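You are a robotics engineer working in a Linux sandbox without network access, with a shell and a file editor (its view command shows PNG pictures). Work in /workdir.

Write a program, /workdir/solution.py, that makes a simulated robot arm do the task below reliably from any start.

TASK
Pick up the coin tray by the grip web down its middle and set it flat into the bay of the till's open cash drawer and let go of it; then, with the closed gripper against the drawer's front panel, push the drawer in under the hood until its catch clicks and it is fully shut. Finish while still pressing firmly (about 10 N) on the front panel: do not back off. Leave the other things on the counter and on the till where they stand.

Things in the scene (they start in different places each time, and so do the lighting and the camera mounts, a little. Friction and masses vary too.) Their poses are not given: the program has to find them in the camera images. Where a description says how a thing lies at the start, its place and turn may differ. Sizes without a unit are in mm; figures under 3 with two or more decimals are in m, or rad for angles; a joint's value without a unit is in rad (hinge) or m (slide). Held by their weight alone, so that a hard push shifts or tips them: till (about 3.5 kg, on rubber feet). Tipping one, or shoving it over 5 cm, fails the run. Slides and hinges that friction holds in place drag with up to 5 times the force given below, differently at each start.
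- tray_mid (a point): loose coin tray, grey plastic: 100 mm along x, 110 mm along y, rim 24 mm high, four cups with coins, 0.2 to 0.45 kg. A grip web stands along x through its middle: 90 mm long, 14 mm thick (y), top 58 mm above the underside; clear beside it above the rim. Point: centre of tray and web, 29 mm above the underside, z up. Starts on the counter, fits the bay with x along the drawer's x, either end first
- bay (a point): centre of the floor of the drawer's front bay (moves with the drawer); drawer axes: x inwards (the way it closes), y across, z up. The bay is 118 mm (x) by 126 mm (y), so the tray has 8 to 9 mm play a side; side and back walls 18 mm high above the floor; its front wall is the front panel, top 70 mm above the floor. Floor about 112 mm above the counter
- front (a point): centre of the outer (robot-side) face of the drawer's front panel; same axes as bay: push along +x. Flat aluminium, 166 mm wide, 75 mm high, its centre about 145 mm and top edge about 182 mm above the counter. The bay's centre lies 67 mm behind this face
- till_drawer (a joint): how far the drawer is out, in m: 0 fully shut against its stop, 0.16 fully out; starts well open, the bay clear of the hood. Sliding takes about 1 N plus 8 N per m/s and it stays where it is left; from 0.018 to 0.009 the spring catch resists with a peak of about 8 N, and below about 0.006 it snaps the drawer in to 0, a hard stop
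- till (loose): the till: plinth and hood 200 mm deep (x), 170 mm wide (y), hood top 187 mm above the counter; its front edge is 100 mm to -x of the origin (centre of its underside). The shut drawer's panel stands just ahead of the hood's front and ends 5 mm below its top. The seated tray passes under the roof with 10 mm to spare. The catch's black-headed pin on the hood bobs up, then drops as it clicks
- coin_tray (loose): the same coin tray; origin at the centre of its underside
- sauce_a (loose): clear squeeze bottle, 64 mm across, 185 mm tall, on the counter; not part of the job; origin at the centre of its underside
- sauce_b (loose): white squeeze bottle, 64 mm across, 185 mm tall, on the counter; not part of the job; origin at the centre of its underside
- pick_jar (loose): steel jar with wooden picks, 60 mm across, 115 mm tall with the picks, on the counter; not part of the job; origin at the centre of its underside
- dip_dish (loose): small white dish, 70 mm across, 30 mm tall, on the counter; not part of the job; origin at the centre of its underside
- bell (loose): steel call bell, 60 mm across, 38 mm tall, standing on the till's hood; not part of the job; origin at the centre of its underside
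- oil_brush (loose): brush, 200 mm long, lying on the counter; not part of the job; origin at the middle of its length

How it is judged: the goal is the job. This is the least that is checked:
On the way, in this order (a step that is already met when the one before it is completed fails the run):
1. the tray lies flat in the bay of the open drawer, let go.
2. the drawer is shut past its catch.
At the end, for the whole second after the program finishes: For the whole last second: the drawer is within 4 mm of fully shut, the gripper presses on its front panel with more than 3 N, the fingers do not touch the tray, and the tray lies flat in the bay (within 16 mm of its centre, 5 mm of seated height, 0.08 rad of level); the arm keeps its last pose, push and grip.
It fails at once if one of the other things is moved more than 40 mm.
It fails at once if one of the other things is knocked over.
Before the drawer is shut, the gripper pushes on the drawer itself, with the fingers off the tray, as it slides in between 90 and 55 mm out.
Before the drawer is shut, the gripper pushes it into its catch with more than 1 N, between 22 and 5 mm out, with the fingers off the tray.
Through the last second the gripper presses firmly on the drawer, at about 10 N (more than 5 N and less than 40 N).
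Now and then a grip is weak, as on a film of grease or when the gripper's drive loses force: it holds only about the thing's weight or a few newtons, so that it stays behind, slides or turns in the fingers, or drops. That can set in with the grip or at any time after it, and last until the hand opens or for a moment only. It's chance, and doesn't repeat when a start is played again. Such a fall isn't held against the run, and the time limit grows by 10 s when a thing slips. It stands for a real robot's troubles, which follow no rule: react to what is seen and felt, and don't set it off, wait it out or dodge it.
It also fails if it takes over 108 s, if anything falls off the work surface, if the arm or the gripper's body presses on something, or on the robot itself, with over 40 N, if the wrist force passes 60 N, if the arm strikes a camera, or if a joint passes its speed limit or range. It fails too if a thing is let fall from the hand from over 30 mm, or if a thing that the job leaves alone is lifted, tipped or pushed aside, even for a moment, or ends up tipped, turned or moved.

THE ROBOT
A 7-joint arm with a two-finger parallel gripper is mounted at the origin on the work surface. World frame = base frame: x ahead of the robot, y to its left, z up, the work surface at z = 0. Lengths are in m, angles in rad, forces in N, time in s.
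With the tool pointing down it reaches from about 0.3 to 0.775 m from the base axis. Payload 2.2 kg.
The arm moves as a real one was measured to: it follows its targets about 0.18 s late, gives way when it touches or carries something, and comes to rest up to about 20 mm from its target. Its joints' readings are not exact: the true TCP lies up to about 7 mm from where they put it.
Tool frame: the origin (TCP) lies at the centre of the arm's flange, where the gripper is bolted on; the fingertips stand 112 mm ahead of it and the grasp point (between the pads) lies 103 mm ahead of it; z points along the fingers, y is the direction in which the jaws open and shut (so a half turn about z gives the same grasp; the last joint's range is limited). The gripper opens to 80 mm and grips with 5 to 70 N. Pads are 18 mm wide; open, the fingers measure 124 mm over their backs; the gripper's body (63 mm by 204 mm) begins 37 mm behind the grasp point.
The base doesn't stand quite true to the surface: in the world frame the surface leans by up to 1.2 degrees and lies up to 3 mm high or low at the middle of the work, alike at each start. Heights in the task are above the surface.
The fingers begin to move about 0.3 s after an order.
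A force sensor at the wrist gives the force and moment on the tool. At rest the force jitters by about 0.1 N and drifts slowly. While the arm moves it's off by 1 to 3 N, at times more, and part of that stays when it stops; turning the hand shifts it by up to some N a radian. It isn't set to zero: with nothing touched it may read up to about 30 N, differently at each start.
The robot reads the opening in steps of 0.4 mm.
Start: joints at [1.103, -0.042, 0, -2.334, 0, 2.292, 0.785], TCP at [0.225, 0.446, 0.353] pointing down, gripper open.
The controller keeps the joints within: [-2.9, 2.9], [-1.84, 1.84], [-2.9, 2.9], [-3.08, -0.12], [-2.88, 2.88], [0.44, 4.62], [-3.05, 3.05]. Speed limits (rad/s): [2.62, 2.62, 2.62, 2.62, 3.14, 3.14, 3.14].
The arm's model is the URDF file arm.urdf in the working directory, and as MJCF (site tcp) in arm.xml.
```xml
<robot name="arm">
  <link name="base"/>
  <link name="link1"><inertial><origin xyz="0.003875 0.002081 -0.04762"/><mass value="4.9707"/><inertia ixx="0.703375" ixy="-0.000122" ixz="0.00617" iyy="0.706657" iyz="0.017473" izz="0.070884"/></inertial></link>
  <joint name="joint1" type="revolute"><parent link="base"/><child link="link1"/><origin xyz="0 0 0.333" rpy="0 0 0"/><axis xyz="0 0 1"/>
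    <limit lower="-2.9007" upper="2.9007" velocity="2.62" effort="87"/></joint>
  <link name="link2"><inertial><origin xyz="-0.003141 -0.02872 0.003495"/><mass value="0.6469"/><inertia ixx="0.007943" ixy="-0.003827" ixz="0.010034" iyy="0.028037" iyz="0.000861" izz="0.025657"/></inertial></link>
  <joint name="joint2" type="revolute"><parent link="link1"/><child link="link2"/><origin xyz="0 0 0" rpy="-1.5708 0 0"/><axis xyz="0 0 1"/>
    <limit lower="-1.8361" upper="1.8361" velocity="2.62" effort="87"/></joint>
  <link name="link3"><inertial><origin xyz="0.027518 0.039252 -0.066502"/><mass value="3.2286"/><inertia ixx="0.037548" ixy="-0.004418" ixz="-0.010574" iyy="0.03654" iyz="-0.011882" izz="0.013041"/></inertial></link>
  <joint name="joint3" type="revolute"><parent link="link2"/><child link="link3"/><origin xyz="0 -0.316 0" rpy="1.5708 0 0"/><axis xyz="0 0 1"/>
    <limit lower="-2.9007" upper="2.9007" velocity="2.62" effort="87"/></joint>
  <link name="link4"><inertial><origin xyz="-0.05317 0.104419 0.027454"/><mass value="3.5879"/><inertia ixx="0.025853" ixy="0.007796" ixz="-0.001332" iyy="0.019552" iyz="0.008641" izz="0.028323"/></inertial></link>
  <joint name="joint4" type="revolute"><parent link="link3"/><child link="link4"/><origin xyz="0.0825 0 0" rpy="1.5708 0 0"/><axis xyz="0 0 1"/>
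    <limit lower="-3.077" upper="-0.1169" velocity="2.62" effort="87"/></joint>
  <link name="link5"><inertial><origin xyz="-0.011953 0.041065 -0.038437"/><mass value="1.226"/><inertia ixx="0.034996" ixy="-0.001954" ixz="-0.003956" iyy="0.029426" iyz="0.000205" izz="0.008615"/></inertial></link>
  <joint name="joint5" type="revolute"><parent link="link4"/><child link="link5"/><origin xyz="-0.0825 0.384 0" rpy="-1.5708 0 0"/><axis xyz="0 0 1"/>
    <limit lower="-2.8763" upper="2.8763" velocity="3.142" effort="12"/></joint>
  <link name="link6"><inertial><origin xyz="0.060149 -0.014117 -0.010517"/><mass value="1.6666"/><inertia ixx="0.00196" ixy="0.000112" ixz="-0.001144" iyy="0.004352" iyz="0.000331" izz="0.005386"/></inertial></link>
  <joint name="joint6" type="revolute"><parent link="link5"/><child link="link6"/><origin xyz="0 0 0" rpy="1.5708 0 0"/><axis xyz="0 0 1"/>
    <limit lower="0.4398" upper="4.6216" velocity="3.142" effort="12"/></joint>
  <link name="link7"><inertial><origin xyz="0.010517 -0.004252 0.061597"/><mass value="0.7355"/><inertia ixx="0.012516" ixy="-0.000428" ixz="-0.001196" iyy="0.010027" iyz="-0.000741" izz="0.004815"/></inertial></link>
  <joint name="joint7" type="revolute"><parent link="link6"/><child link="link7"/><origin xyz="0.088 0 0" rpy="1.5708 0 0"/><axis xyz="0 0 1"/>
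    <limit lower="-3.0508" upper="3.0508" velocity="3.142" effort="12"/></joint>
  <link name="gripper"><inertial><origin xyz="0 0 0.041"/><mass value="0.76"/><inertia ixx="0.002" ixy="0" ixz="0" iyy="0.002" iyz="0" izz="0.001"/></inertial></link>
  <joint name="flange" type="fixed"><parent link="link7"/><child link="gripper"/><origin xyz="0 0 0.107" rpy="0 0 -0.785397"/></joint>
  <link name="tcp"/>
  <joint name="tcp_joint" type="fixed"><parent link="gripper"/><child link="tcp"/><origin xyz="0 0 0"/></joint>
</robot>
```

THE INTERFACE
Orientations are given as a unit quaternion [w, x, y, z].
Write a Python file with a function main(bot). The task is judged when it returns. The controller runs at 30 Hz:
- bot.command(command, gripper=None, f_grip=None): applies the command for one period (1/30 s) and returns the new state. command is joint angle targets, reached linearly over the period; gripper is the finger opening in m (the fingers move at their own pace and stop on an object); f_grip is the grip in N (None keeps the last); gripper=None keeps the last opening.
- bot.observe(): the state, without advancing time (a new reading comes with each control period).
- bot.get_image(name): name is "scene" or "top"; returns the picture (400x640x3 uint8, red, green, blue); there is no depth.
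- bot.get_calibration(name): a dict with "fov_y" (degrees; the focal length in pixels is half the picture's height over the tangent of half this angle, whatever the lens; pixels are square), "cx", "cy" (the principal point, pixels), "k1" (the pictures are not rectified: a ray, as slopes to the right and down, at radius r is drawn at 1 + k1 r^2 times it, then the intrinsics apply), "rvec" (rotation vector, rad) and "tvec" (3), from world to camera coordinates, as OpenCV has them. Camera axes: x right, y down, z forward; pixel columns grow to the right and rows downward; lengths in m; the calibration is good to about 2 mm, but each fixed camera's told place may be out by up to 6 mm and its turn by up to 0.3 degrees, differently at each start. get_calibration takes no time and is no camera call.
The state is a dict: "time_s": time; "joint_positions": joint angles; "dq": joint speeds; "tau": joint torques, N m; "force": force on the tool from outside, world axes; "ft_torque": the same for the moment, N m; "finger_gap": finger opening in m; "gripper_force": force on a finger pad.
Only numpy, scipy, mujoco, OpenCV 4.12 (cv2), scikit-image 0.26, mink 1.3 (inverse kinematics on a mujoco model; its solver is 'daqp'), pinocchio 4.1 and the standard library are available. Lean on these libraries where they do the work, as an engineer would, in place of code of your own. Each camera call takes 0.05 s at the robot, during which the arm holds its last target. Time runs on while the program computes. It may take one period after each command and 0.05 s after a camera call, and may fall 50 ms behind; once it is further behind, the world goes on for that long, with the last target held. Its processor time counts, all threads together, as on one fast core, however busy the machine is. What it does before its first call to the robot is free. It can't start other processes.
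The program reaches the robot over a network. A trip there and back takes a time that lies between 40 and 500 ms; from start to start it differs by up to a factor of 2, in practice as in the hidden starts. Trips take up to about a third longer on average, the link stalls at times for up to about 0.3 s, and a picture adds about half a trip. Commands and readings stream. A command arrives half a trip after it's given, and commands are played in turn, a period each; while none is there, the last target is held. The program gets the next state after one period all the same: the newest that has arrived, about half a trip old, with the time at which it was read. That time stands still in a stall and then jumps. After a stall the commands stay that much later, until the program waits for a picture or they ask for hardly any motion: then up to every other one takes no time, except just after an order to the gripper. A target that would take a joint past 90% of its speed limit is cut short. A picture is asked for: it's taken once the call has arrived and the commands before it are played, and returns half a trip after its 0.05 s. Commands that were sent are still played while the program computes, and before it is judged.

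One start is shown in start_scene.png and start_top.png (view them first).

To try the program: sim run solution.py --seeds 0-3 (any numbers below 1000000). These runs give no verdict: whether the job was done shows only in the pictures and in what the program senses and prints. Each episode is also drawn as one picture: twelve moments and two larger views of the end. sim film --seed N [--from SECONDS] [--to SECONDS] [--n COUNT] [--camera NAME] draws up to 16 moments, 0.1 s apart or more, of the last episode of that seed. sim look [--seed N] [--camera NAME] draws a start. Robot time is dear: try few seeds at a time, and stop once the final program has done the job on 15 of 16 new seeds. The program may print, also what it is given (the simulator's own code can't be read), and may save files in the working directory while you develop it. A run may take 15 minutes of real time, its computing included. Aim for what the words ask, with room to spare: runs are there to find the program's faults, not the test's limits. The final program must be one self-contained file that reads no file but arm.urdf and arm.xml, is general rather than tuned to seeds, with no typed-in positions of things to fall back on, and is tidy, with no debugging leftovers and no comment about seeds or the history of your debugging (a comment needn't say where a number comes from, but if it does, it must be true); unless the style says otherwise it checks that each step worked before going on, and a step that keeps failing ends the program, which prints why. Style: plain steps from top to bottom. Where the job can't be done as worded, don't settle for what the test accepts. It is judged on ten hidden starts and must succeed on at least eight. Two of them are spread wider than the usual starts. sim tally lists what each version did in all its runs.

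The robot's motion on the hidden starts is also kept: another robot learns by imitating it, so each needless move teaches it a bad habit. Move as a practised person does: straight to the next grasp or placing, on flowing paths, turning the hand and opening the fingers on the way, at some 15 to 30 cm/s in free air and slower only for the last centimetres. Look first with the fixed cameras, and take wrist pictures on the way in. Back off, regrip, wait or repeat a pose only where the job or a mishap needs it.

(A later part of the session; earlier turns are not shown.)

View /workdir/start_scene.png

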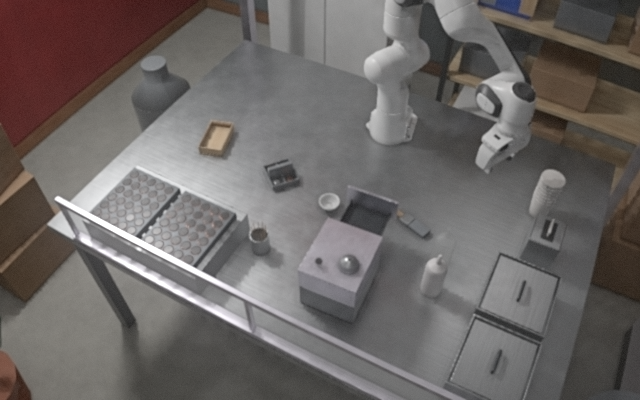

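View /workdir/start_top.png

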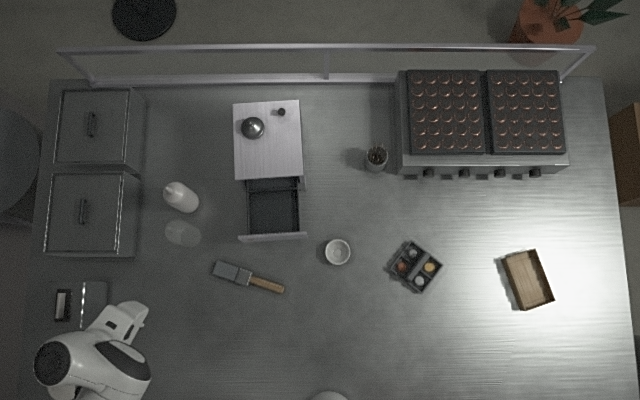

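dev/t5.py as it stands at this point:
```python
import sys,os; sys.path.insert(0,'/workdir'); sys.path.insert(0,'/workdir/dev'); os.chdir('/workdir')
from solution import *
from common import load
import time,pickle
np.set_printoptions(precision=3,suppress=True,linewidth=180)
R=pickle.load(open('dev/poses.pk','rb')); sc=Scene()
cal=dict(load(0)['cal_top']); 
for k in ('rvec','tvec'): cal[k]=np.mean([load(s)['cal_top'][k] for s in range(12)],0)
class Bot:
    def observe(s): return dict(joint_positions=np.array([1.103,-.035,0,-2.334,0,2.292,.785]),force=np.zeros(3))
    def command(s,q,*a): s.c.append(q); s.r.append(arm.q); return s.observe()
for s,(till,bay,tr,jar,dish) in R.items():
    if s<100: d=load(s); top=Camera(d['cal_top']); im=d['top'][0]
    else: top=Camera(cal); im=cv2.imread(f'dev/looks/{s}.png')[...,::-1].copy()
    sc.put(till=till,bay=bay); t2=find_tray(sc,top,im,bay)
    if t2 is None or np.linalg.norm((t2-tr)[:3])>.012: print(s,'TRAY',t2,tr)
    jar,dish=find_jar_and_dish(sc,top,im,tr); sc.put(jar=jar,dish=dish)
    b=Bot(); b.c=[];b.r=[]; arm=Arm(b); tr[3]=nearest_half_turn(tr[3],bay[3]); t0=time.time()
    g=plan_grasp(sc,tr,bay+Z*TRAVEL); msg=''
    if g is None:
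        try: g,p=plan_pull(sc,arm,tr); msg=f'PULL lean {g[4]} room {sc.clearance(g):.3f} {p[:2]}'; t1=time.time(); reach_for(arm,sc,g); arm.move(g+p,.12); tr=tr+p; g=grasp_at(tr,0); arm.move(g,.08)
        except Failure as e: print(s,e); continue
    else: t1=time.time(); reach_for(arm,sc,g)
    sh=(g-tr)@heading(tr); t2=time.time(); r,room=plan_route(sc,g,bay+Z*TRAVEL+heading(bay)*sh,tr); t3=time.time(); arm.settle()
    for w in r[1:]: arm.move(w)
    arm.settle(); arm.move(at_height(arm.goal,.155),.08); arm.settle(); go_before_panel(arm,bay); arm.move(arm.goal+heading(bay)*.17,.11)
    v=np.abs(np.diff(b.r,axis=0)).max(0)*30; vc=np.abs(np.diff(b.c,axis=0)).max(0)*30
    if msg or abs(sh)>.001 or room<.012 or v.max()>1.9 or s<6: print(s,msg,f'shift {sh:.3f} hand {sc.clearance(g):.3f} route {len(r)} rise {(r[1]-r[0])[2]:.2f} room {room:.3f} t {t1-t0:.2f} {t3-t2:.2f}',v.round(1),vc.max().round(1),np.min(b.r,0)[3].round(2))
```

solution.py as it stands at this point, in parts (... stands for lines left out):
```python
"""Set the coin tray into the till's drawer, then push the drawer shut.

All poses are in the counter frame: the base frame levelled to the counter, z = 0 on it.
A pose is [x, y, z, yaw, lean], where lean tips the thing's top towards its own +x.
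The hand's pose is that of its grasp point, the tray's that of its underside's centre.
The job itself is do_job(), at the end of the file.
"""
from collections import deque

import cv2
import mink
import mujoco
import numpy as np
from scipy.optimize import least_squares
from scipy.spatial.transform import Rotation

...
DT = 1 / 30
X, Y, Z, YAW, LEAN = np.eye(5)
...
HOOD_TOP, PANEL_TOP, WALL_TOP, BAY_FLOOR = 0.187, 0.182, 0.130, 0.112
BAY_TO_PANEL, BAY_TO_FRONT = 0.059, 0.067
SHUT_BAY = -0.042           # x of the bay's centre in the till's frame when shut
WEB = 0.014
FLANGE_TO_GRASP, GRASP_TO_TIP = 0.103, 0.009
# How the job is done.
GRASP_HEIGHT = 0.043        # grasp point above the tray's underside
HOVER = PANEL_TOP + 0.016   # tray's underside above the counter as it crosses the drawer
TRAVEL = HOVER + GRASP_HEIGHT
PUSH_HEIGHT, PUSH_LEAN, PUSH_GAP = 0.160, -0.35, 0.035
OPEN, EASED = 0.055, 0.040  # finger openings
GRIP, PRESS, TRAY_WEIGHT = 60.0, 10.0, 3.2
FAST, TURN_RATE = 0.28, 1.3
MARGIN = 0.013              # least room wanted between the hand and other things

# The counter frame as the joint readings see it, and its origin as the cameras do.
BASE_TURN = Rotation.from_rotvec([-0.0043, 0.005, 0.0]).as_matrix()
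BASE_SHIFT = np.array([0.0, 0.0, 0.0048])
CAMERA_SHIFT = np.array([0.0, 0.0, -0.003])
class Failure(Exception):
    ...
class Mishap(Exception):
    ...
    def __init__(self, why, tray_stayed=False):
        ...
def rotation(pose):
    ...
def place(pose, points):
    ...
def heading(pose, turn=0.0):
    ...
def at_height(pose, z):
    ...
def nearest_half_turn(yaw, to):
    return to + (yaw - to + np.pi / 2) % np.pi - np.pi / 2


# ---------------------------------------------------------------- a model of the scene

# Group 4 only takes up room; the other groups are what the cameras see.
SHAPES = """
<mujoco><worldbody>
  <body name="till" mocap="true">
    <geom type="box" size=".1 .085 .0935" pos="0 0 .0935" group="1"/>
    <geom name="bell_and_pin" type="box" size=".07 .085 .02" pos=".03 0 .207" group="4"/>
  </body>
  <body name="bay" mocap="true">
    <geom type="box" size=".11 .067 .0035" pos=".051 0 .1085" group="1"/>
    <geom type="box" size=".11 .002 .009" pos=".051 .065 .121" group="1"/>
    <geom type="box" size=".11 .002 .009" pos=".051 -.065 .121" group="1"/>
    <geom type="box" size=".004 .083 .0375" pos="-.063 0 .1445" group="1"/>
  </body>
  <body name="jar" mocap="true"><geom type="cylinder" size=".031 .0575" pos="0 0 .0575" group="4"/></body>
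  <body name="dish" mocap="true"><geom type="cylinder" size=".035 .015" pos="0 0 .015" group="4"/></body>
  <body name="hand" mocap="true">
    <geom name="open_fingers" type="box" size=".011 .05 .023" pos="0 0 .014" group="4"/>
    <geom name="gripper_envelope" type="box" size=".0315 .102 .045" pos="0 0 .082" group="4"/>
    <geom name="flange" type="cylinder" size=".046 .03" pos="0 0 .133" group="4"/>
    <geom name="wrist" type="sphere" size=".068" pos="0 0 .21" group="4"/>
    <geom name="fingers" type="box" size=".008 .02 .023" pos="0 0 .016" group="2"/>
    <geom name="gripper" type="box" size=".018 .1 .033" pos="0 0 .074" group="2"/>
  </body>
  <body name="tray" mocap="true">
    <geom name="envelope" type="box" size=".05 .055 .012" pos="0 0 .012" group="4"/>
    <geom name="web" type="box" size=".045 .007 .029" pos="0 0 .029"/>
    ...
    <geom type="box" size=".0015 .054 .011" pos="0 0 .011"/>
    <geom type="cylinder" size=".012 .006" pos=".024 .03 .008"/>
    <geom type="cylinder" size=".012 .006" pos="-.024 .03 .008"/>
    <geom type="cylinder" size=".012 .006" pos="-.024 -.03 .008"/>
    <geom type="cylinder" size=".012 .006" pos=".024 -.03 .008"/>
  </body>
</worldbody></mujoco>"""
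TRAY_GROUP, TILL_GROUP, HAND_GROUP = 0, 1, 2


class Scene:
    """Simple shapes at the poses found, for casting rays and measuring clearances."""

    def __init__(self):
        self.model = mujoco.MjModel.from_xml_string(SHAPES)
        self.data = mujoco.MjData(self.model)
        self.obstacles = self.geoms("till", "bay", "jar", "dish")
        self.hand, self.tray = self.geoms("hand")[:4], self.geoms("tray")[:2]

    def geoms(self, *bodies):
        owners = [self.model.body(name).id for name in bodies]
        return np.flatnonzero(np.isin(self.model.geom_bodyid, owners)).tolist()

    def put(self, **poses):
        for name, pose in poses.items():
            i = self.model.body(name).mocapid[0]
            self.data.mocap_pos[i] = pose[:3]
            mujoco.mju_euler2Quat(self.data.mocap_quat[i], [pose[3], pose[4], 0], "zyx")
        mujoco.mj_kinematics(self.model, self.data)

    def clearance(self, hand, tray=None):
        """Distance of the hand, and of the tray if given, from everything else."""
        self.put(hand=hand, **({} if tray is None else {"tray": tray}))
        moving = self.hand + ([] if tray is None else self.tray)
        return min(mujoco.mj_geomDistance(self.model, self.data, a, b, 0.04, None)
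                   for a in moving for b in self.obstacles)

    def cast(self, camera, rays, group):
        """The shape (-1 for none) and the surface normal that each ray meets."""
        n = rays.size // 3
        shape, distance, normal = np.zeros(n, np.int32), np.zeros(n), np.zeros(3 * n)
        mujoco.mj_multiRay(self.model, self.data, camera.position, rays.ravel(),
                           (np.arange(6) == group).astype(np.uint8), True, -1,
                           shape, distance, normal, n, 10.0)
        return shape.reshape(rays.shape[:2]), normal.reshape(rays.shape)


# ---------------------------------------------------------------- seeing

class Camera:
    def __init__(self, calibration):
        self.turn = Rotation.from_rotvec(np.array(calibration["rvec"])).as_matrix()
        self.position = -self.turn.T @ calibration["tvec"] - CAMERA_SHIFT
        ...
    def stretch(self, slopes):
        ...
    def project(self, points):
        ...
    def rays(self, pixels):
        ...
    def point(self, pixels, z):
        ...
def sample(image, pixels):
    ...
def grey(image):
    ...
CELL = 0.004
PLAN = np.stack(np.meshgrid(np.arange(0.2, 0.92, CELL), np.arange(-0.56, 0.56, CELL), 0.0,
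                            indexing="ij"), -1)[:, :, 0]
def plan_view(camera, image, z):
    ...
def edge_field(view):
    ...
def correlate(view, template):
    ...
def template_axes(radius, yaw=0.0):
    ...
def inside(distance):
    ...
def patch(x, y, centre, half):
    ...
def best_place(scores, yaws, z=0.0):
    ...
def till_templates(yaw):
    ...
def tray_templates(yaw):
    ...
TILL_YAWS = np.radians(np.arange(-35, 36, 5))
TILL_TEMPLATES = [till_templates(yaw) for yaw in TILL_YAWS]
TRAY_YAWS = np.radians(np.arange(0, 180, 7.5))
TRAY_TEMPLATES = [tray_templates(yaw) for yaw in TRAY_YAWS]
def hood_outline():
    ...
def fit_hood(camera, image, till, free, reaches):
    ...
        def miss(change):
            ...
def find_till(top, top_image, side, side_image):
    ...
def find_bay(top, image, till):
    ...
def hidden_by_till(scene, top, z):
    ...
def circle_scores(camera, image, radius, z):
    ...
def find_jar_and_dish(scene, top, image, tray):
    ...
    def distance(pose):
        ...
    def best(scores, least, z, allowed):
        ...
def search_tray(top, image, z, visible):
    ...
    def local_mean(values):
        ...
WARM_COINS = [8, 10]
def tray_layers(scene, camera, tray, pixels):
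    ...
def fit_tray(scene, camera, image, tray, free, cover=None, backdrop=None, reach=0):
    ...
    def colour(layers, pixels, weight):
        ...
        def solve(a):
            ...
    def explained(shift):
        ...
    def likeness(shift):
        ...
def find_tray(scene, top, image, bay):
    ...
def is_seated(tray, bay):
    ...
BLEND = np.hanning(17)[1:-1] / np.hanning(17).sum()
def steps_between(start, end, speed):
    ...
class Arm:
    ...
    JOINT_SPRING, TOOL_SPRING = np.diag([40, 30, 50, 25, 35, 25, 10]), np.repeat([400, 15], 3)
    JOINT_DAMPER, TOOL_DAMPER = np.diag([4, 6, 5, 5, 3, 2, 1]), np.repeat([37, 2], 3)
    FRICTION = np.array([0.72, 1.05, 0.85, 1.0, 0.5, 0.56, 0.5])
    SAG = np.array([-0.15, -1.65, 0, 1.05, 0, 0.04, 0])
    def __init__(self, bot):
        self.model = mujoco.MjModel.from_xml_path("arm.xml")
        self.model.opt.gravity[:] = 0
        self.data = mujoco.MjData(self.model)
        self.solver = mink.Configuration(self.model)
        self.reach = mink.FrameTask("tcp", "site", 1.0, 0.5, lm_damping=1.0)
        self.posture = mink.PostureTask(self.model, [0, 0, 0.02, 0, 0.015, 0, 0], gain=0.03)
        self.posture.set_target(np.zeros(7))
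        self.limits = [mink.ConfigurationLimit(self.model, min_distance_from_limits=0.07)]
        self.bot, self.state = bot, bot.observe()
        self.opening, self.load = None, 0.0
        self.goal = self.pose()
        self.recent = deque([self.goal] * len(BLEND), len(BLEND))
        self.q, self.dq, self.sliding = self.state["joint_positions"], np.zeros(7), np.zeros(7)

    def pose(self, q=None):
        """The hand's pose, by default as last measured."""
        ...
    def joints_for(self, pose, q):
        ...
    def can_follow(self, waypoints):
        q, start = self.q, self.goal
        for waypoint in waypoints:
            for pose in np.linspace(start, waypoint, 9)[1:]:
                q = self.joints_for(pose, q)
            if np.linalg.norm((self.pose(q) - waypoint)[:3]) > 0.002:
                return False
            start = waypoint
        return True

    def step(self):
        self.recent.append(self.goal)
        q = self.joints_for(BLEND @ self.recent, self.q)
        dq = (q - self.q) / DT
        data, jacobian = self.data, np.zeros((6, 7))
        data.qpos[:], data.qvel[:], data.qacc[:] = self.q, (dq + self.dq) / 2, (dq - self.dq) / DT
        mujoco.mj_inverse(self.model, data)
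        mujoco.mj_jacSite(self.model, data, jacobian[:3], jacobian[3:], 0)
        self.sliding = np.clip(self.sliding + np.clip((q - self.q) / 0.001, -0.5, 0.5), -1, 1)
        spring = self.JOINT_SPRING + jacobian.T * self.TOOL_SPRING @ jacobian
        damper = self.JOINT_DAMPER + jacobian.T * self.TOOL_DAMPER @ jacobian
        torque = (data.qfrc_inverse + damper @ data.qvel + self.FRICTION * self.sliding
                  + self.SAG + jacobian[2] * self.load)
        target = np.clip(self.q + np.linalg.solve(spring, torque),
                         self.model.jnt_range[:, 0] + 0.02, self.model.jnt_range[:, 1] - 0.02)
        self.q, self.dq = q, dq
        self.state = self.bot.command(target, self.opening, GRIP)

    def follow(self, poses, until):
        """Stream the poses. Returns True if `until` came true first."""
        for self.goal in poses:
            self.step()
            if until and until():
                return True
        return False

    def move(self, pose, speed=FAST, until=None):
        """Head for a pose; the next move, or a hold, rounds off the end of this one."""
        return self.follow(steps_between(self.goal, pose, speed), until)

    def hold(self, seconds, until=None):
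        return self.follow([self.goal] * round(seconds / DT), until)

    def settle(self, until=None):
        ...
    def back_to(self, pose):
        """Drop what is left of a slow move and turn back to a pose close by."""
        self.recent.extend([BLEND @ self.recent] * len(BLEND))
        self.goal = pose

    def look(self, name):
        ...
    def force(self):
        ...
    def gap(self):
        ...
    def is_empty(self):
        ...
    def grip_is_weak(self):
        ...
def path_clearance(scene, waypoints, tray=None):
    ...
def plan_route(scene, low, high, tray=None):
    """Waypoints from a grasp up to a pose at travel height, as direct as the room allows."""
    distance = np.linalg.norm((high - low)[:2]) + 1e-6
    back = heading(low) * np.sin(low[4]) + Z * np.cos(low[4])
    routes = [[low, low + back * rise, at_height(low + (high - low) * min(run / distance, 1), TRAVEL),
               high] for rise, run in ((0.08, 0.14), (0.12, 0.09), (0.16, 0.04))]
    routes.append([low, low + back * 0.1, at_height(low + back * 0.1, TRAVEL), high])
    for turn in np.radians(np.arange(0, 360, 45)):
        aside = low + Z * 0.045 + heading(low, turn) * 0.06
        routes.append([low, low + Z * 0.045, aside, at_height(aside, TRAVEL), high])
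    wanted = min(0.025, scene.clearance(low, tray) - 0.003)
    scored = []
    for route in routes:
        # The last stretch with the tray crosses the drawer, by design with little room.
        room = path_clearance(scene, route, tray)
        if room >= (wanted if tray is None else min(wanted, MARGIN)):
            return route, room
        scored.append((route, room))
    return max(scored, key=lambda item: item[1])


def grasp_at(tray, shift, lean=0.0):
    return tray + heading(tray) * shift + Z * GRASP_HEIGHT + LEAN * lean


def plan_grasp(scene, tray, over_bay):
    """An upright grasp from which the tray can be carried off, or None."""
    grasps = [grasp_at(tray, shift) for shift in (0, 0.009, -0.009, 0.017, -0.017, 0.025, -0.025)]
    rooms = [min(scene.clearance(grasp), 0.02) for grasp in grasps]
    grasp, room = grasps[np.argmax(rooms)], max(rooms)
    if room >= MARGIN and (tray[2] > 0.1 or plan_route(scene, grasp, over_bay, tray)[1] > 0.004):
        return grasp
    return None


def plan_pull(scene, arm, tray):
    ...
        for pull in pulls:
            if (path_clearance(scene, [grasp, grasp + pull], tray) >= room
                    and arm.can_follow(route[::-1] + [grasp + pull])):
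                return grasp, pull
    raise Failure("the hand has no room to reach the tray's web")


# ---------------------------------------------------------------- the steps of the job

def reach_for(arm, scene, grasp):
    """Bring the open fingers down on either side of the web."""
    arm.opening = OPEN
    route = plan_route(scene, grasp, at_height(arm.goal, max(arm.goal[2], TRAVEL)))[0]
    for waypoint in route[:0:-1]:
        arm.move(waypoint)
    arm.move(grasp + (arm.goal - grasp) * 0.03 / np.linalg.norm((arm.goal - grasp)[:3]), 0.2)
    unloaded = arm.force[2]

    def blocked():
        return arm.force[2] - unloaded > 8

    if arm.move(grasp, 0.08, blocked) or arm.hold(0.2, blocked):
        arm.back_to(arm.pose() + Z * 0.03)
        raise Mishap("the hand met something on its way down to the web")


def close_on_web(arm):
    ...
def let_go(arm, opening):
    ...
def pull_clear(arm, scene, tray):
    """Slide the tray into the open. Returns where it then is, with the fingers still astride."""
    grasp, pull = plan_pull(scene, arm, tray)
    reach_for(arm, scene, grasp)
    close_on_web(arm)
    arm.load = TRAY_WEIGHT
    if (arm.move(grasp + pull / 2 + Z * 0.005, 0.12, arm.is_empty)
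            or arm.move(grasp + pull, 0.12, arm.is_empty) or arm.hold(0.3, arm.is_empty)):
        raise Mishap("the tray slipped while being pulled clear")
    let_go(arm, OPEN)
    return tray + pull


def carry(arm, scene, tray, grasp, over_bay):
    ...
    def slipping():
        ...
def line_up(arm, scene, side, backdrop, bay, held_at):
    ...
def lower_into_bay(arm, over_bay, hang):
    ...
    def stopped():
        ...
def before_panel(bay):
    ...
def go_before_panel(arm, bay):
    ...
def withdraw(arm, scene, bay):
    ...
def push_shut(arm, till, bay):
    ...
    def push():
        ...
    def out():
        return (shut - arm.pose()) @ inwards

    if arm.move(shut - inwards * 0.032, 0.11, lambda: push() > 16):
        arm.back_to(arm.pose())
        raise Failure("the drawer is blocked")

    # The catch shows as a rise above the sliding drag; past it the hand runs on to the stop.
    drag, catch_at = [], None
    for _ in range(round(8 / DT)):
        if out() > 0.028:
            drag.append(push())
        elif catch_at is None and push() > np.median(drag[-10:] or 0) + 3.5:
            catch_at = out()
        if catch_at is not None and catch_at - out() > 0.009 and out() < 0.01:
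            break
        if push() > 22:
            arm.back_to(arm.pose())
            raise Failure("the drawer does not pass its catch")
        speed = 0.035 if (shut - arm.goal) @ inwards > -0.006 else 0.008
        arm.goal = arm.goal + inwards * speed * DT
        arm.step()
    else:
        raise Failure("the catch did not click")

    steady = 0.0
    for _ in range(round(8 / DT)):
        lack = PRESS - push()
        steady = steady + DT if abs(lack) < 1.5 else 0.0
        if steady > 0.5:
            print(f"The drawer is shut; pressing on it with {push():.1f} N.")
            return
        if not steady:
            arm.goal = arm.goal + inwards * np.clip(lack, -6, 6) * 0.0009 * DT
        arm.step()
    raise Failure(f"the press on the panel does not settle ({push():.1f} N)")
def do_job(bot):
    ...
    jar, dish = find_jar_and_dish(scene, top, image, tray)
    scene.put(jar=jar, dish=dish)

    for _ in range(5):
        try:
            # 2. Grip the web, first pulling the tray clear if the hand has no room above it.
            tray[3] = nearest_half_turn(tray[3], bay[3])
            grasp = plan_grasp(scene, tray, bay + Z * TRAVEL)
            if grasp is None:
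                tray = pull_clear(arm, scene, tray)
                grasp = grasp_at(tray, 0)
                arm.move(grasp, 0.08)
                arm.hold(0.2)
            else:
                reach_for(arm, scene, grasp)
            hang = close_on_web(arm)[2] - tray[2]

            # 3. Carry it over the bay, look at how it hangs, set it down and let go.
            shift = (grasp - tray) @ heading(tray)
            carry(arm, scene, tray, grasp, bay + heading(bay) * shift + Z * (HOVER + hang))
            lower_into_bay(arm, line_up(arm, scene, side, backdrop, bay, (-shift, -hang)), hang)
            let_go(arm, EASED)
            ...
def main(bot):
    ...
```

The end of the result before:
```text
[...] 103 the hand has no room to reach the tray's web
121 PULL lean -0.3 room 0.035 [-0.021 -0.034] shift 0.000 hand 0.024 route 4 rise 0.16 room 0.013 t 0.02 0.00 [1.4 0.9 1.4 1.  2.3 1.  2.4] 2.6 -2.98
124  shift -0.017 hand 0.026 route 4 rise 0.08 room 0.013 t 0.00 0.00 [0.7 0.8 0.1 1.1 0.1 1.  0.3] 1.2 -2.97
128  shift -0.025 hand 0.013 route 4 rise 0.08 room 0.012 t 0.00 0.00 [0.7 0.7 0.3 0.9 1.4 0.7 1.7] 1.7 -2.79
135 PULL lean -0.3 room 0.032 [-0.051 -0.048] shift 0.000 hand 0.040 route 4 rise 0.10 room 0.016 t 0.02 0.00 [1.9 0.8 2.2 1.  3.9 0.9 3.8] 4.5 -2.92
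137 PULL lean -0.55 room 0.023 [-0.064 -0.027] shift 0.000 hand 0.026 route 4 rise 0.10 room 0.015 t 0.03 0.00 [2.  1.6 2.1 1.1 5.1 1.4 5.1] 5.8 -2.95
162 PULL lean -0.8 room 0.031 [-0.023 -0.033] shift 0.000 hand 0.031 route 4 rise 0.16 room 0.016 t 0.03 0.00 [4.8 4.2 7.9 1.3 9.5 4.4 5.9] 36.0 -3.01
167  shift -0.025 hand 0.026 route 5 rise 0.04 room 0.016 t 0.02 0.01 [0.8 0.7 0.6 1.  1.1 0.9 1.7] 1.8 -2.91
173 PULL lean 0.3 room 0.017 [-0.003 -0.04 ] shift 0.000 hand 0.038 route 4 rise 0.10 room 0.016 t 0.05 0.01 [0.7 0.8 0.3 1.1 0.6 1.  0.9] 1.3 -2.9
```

```bash
cd /workdir/dev; cat > t6.py <<'E'
exec(open('/workdir/dev/t5.py').read().split('for s,(till')[0])
import solution
def setup(s):
    till,bay,tr,jar,dish=R[s]
    if s<100: d=load(s); top=Camera(d['cal_top']); im=d['top'][0]
    else: top=Camera(cal); im=cv2.imread(f'dev/looks/{s}.png')[...,::-1].copy()
    sc.put(till=till,bay=bay); jar,dish=find_jar_and_dish(sc,top,im,tr); sc.put(jar=jar,dish=dish); tr[3]=nearest_half_turn(tr[3],bay[3]); print(s,'bay',bay,'tray',tr,'jar',jar,'dish',dish); return bay,tr
bay,tr=setup(0); g=grasp_at(tr,0)
o=sc.clearance; L=[]
def c(h,t=None): r=o(h,t); L.append(r); return r
sc.clearance=c; path_clearance(sc,[g,at_height(g,TRAVEL),bay+Z*TRAVEL],tr); print(np.array(L)); sc.clearance=o
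for s in (103,162,10):
    bay,tr=setup(s)
    for lean in (-1.2,-1,-.8,-.55,-.3,0,.3,.55,.8,1,1.2): print(lean,np.array([sc.clearance(grasp_at(tr,sh,lean)) for sh in (-.035,-.028,-.012,.012,.028,.035)]))
E
OMP_NUM_THREADS=1 python t6.py
```

```text
0 bay [ 0.453  0.188  0.    -0.194  0.   ] tray [ 0.489 -0.191  0.    -0.771  0.   ] jar [ 0.684 -0.104  0.     0.     0.   ] dish [ 0.428 -0.084  0.     0.     0.   ]
[0.033 0.033 0.033 0.033 0.037 0.04  0.04  0.04  0.04  0.04  0.04  0.04  0.04  0.04  0.04  0.04  0.04  0.039 0.016 0.011 0.013 0.021 0.023 0.02  0.019 0.018 0.018]
103 bay [ 0.511 -0.057  0.     0.164  0.   ] tray [ 0.494 -0.138  0.     1.28   0.   ] jar [ 0.6   -0.216  0.     0.     0.   ] dish [0.348 0.04  0.    0.    0.   ]
-1.2 [-0.005 -0.008 -0.009 -0.009 -0.009 -0.009]
-1 [-0.008 -0.009 -0.009 -0.009 -0.009 -0.009]
-0.8 [-0.009 -0.009 -0.009 -0.009 -0.02  -0.025]
-0.55 [-0.009 -0.009 -0.009 -0.027 -0.04  -0.046]
-0.3 [-0.009 -0.009 -0.022 -0.045 -0.06  -0.067]
0 [-0.018 -0.025 -0.041 -0.063 -0.063 -0.061]
0.3 [-0.054 -0.061 -0.067 -0.063 -0.056 -0.053]
0.55 [-0.061 -0.061 -0.061 -0.055 -0.054 -0.054]
0.8 [-0.049 -0.049 -0.049 -0.049 -0.049 -0.049]
1 [-0.052 -0.052 -0.052 -0.052 -0.052 -0.052]
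1.2 [-0.067 -0.061 -0.047 -0.04  -0.038 -0.041]
162 bay [ 0.483 -0.083  0.     0.157  0.   ] tray [ 0.426 -0.274  0.    -0.088  0.   ] jar [ 0.56 -0.24  0.    0.    0.  ] dish [ 0.372 -0.092  0.     0.     0.   ]
-1.2 [0.04  0.039 0.036 0.022 0.016 0.013]
-1 [0.04  0.04  0.027 0.013 0.004 0.001]
-0.8 [ 0.037  0.031  0.     0.002 -0.004 -0.004]
-0.55 [ 0.027  0.021  0.007 -0.004 -0.004 -0.004]
-0.3 [ 0.015  0.009 -0.004 -0.004 -0.004 -0.004]
0 [-0.002 -0.004 -0.004 -0.004 -0.003  0.   ]
0.3 [-0.004 -0.004 -0.004 -0.003  0.011  0.009]
0.55 [-0.004 -0.004 -0.004  0.004 -0.008 -0.014]
0.8 [-0.004 -0.004 -0.006 -0.022 -0.033 -0.038]
1 [-0.024 -0.023 -0.026 -0.036 -0.052 -0.057]
1.2 [-0.044 -0.04  -0.031 -0.042 -0.058 -0.065]
10 bay [ 0.489  0.081  0.    -0.139  0.   ] tray [ 0.605 -0.134  0.    -0.792  0.   ] jar [ 0.804 -0.128  0.     0.     0.   ] dish [ 0.392 -0.032  0.     0.     0.   ]
-1.2 [-0.062 -0.066 -0.064 -0.05  -0.04  -0.036]
-1 [-0.049 -0.049 -0.049 -0.037 -0.027 -0.023]
-0.8 [-0.049 -0.049 -0.045 -0.03  -0.021 -0.016]
-0.55 [-0.047 -0.043 -0.033 -0.018 -0.009 -0.004]
-0.3 [-0.031 -0.027 -0.017 -0.003  0.007  0.011]
0 [-0.009 -0.005  0.005  0.019  0.029  0.033]
0.3 [-0.002  0.002  0.012  0.027  0.036  0.031]
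0.55 [0.005 0.009 0.    0.    0.019 0.017]
0.8 [0.013 0.    0.025 0.014 0.013 0.013]
1 [0.018 0.023 0.019 0.013 0.013 0.013]
1.2 [0.024 0.024 0.016 0.013 0.013 0.013]
```

```bash
cd /workdir; python - <<'E'
s=open('solution.py').read()
def rep(a,b):
    global s
    assert s.count(a)==1,(a,s.count(a)); s=s.replace(a,b)
def between(a,b,new):
    global s
    i=s.index(a); j=s.index(b,i); s=s[:i]+new+s[j:]
between('    <geom name="open_fingers"','    <geom name="fingers"','')
rep('''    <geom name="envelope" type="box" size=".05 .055 .012" pos="0 0 .012" group="4"/>\n''','')
between('TRAY_GROUP, TILL','    def put(','''TRAY_GROUP, TILL_GROUP, HAND_GROUP = 0, 1, 2


def box_points(half, z):
    """Points at most 12 mm apart on the surface of a box centred at height z."""
    axes = [np.linspace(-h, h, int(np.ceil(h / 0.006)) + 1) for h in half]
    points = np.stack(np.meshgrid(*axes), -1).reshape(-1, 3)
    return points[np.isclose(abs(points), half).any(1)] + [0, 0, z]


# The room taken by the open fingers, the gripper's body and the wrist; by the tray and its web.
HAND_POINTS = np.vstack([box_points((0.011, 0.05, 0.023), 0.014),
                         box_points((0.0315, 0.102, 0.045), 0.082),
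                         box_points((0.046, 0.046, 0.02), 0.145)[::2],
                         box_points((0.06, 0.06, 0.04), 0.2)[::3]])
TRAY_POINTS = np.vstack([box_points((0.05, 0.055, 0.012), 0.012),
                         box_points((0.045, 0.007, 0.017), 0.041)])


class Scene:
    """Simple shapes at the poses found, for casting rays and measuring clearances."""

    def __init__(self):
        self.model = mujoco.MjModel.from_xml_string(SHAPES)
        self.data = mujoco.MjData(self.model)
        self.obstacles = np.flatnonzero(self.model.geom_bodyid <= self.model.body("dish").id)

''')
between('    def clearance(','    def cast(','''    def clearance(self, hand, tray=None):
        """Distance of the hand, and of the tray if given, from the other things (up to 40 mm)."""
        points, least = place(hand, HAND_POINTS), 0.04
        if tray is not None:
            points = np.vstack([points, place(tray, TRAY_POINTS)])
        for i in self.obstacles:
            size, centre = self.model.geom_size[i], self.data.geom_xpos[i]
            if np.linalg.norm((centre - hand[:3])[:2]) > self.model.geom_rbound[i] + 0.25:
                continue
            x, y, z = np.abs(self.data.geom_xmat[i].reshape(3, 3).T @ (points - centre).T)
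            if self.model.geom_type[i] == mujoco.mjtGeom.mjGEOM_BOX:
                beyond = np.array([x - size[0], y - size[1], z - size[2]])
            else:
                beyond = np.array([np.hypot(x, y) - size[0], z - size[1]])
            least = min(least, np.sqrt((np.maximum(beyond, 0) ** 2).sum(0).min()))
        return least

''')
rep("FAST, TURN_RATE = 0.28, 1.3","FAST, TURN_RATE, JOINT_RATE = 0.28, 1.3, 1.6")
between('        self.goal = self.pose()\n','    def pose(','''        self.q, self.dq, self.sliding = self.state["joint_positions"], np.zeros(7), np.zeros(7)
        self.goal, self.recent = self.pose(), deque([self.q] * len(BLEND), len(BLEND))

''')
rep('''        q, start = self.q, self.goal
''','''        q, start = self.recent[-1], self.goal
''')
rep('''    def step(self):
        self.recent.append(self.goal)
        q = self.joints_for(BLEND @ self.recent, self.q)
''','''    def step(self, joints):
        """One control period towards these joint angles, blended with the last ones."""
        self.recent.append(joints)
        q = BLEND @ self.recent
''')
between('        for self.goal in poses:','    def move(','''        for self.goal in poses:
            last = self.recent[-1]
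            change = self.joints_for(self.goal, last) - last
            periods = int(np.abs(change).max() / (JOINT_RATE * DT)) + 1
            for i in range(1, periods + 1):
                self.step(last + change * i / periods)
                if until and until():
                    return True
        return False

''')
rep('''        return self.follow([self.goal] * round(seconds / DT), until)
''','''        for _ in range(round(seconds / DT)):
            self.step(self.recent[-1])
            if until and until():
                return True
        return False
''')
rep('''        self.recent.extend([BLEND @ self.recent] * len(BLEND))
        self.goal = pose
''','''        self.recent.extend([self.q] * len(BLEND))
        self.follow([pose])
''')
rep("def follow(self, poses, until):","def follow(self, poses, until=None):")
rep('''        arm.goal = arm.goal + inwards * speed * DT
        arm.step()
''','''        arm.follow([arm.goal + inwards * speed * DT])
''')
rep('''        if not steady:
            arm.goal = arm.goal + inwards * np.clip(lack, -6, 6) * 0.0009 * DT
        arm.step()
''','''        if steady:
            arm.hold(DT)
        else:
            arm.follow([arm.goal + inwards * np.clip(lack, -6, 6) * 0.0009 * DT])
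''')
between('    for turn in np.radians(np.arange(0, 360, 45)):','    wanted =','''    asides = [heading(low, turn) * 0.05 for turn in np.radians(np.arange(0, 360, 45))]
    for aside in sorted(asides, key=lambda aside: -aside @ (high - low)):
        lifted = low + Z * 0.04
        routes.append([low, lifted, lifted + aside, at_height(low + aside, TRAVEL), high])
''')
between('def plan_grasp(','# ---------------------------------------------------------------- the steps','''def grasp_options(scene, tray, shifts, leans):
    """Grasps as (room, hand's pose, tray's pose once gripped), the roomiest and plainest first.

    The hand may be swivelled a little against the web: the closing jaws turn the tray with them.
    """
    options = []
    for shift, lean, swivel in product(shifts, leans, (0, 0.2, -0.2, 0.4, -0.4)):
        grasp = grasp_at(tray, shift, lean) + YAW * swivel
        gripped = tray + YAW * swivel + (heading(tray) - heading(grasp)) * shift
        room = scene.clearance(grasp, gripped if swivel else None)
        merit = min(room, 0.02) - 0.1 * abs(shift) - 0.004 * abs(lean) - 0.015 * abs(swivel)
        options.append((merit, room, grasp, gripped))
        if merit == 0.02:
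            break
    return [option[1:] for option in sorted(options, key=lambda option: -option[0])]


def plan_grasp(scene, tray, over_bay):
    """An upright grasp from which the tray can be carried off and the gripped tray, or None."""
    options = grasp_options(scene, tray, (0, 0.012, -0.012, 0.024, -0.024), [0])
    for room, grasp, gripped in options[:2]:
        if room >= MARGIN and (tray[2] > 0.1 or plan_route(scene, grasp, over_bay, gripped)[1] > 0.008):
            return grasp, gripped
    return None


def plan_pull(scene, arm, tray):
    """For a tray too close to the drawer or the jar: a leaning grasp and a pull into the open."""
    options = grasp_options(scene, tray, (0.012, -0.012, 0.03, -0.03),
                            (0.3, -0.3, 0.55, -0.55, 0.8, -0.8, 1.0, -1.0))
    for _, grasp, gripped in options[:12]:
        room = min(scene.clearance(grasp, gripped) - 0.003, MARGIN)
        route, route_room = plan_route(scene, grasp, at_height(arm.goal, TRAVEL))
        if room < 0.002 or route_room < room or not arm.can_follow(route[::-1]):
            continue
        for length, turn in product((0.05, 0.08, 0.11, 0.14), np.radians(np.arange(0, 360, 30))):
            pull = heading(tray, turn) * length
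            there = gripped + pull
            if (0.35 < np.linalg.norm(there[:2]) < 0.6
                    and all(scene.clearance(grasp_at(there + Z * z, 0), there + Z * z) > 0.02
                            for z in (0, 0.06, 0.12))
                    and path_clearance(scene, [grasp, grasp + pull], gripped) >= room
                    and arm.can_follow(route[::-1] + [grasp + pull])):
                return grasp, gripped, pull
    raise Failure("the hand has no room to reach the tray's web")


''')
rep("from collections import deque\n","from collections import deque\nfrom itertools import product\n")
between('    route = plan_route(scene, grasp, at_height(arm.goal, max','    unloaded = arm.force[2]','''    if np.linalg.norm((arm.goal - grasp)[:2]) > 0.035:
        route = plan_route(scene, grasp, at_height(arm.goal, max(arm.goal[2], TRAVEL)))[0]
        for waypoint in route[:0:-1]:
            arm.move(waypoint)
    left = np.linalg.norm((arm.goal - grasp)[:3])
    if left > 0.035:
        arm.move(grasp + (arm.goal - grasp) * 0.03 / left, 0.2)
''')
rep("grasp, pull = plan_pull(scene, arm, tray)","grasp, tray, pull = plan_pull(scene, arm, tray)")
between('            grasp = plan_grasp(scene, tray, bay','            hang = close','''            plan = plan_grasp(scene, tray, bay + Z * TRAVEL)
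            if plan is None:
                tray = pull_clear(arm, scene, tray)
                plan = grasp_at(tray, 0), tray
            grasp, tray = plan
            reach_for(arm, scene, grasp)
''')
open('solution.py','w').write(s)

s=open('dev/t5.py').read()
rep("g,p=plan_pull(sc,arm,tr)","y0=tr[3]; g,tr,p=plan_pull(sc,arm,tr)")
rep("lean {g[4]}","lean {g[4]} sw {g[3]-y0:.1f}")
rep("else: t1=time.time(); reach_for","else: msg='' if g[0][3]==tr[3] else f'swivel {g[0][3]-tr[3]:.1f}'; g,tr=g; t1=time.time(); reach_for")
rep("or s<6:","or s<6 or len(r)>4:")
open('dev/t5.py','w').write(s)
E
OMP_NUM_THREADS=1 python dev/t5.py
```

```text
0  shift 0.000 hand 0.040 route 5 rise 0.04 room 0.013 t 0.05 0.05 [0.7 0.7 0.3 0.8 1.1 0.7 1. ] 1.2 -2.8
1  shift 0.000 hand 0.040 route 4 rise 0.12 room 0.016 t 0.02 0.02 [0.7 0.8 0.1 1.1 0.1 0.9 1.4] 1.5 -2.77
2  shift 0.000 hand 0.040 route 4 rise 0.08 room 0.014 t 0.01 0.01 [0.7 0.7 0.3 1.  1.1 0.8 1.5] 1.5 -2.82
3  shift 0.000 hand 0.040 route 4 rise 0.12 room 0.016 t 0.01 0.01 [0.8 0.8 0.4 1.1 0.7 0.9 1.4] 1.5 -2.88
4  shift 0.000 hand 0.040 route 4 rise 0.08 room 0.016 t 0.01 0.01 [0.7 0.8 0.3 0.9 1.1 0.7 0.9] 1.1 -2.8
5  shift 0.000 hand 0.040 route 5 rise 0.04 room 0.014 t 0.06 0.06 [0.7 0.7 0.2 0.8 1.1 0.7 1. ] 1.2 -2.78
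10  shift 0.012 hand 0.019 route 5 rise 0.04 room 0.011 t 0.11 0.10 [0.7 0.7 0.5 1.  1.  0.8 0.8] 1.1 -2.89
103 PULL lean -1.0 sw -0.4 room 0.020 [-0.08  -0.075] shift 0.000 hand 0.027 route 4 rise 0.10 room 0.013 t 0.11 0.03 [1.4 1.  0.8 1.  1.2 1.2 1.4] 1.5 -2.96
117  shift 0.000 hand 0.040 route 5 rise 0.04 room 0.014 t 0.05 0.05 [0.8 0.8 0.6 1.  0.9 0.9 0.8] 1.1 -2.98
121 swivel 0.2 shift -0.024 hand 0.022 route 5 rise 0.04 room 0.016 t 0.08 0.07 [0.8 0.8 0.2 1.  0.1 1.  1.4] 1.4 -2.98
124  shift -0.012 hand 0.021 route 4 rise 0.08 room 0.014 t 0.02 0.01 [0.7 0.8 0.1 1.  0.1 1.  0.3] 1.1 -2.97
128 swivel -0.2 shift -0.024 hand 0.030 route 4 rise 0.08 room 0.013 t 0.11 0.01 [0.7 0.7 0.3 0.9 1.1 0.7 1.5] 1.5 -2.78
135 swivel 0.2 shift -0.024 hand 0.016 route 5 rise 0.04 room 0.016 t 0.08 0.06 [0.8 0.8 0.4 1.  1.  0.9 0.9] 1.1 -2.86
137 PULL lean -0.55 sw 0.0 room 0.020 [-0.079  0.01 ] shift 0.000 hand 0.029 route 4 rise 0.10 room 0.015 t 0.09 0.02 [1.1 0.9 0.9 1.1 1.5 0.9 1.5] 1.5 -2.92
140  shift 0.000 hand 0.040 route 5 rise 0.04 room 0.014 t 0.05 0.05 [0.7 0.7 0.1 0.9 1.  0.7 0.9] 1.1 -2.7
146  shift 0.000 hand 0.040 route 5 rise 0.04 room 0.018 t 0.05 0.05 [0.6 0.7 0.3 1.  1.1 0.8 0.9] 1.2 -2.78
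162 swivel 0.4 shift -0.024 hand 0.025 route 4 rise 0.10 room 0.015 t 0.10 0.03 [0.8 0.8 0.5 0.9 1.  0.9 0.9] 1.1 -2.9
164  shift 0.000 hand 0.040 route 5 rise 0.04 room 0.012 t 0.09 0.10 [0.7 0.7 0.2 1.  1.1 0.7 0.9] 1.2 -2.74
167  shift -0.024 hand 0.025 route 5 rise 0.04 room 0.016 t 0.10 0.06 [0.7 0.7 0.5 1.  0.9 0.9 0.9] 1.1 -2.91
173  shift 0.024 hand 0.021 route 5 rise 0.04 room 0.016 t 0.09 0.08 [0.7 0.7 0.1 1.  0.1 1.  0.8] 1.2 -2.9
```

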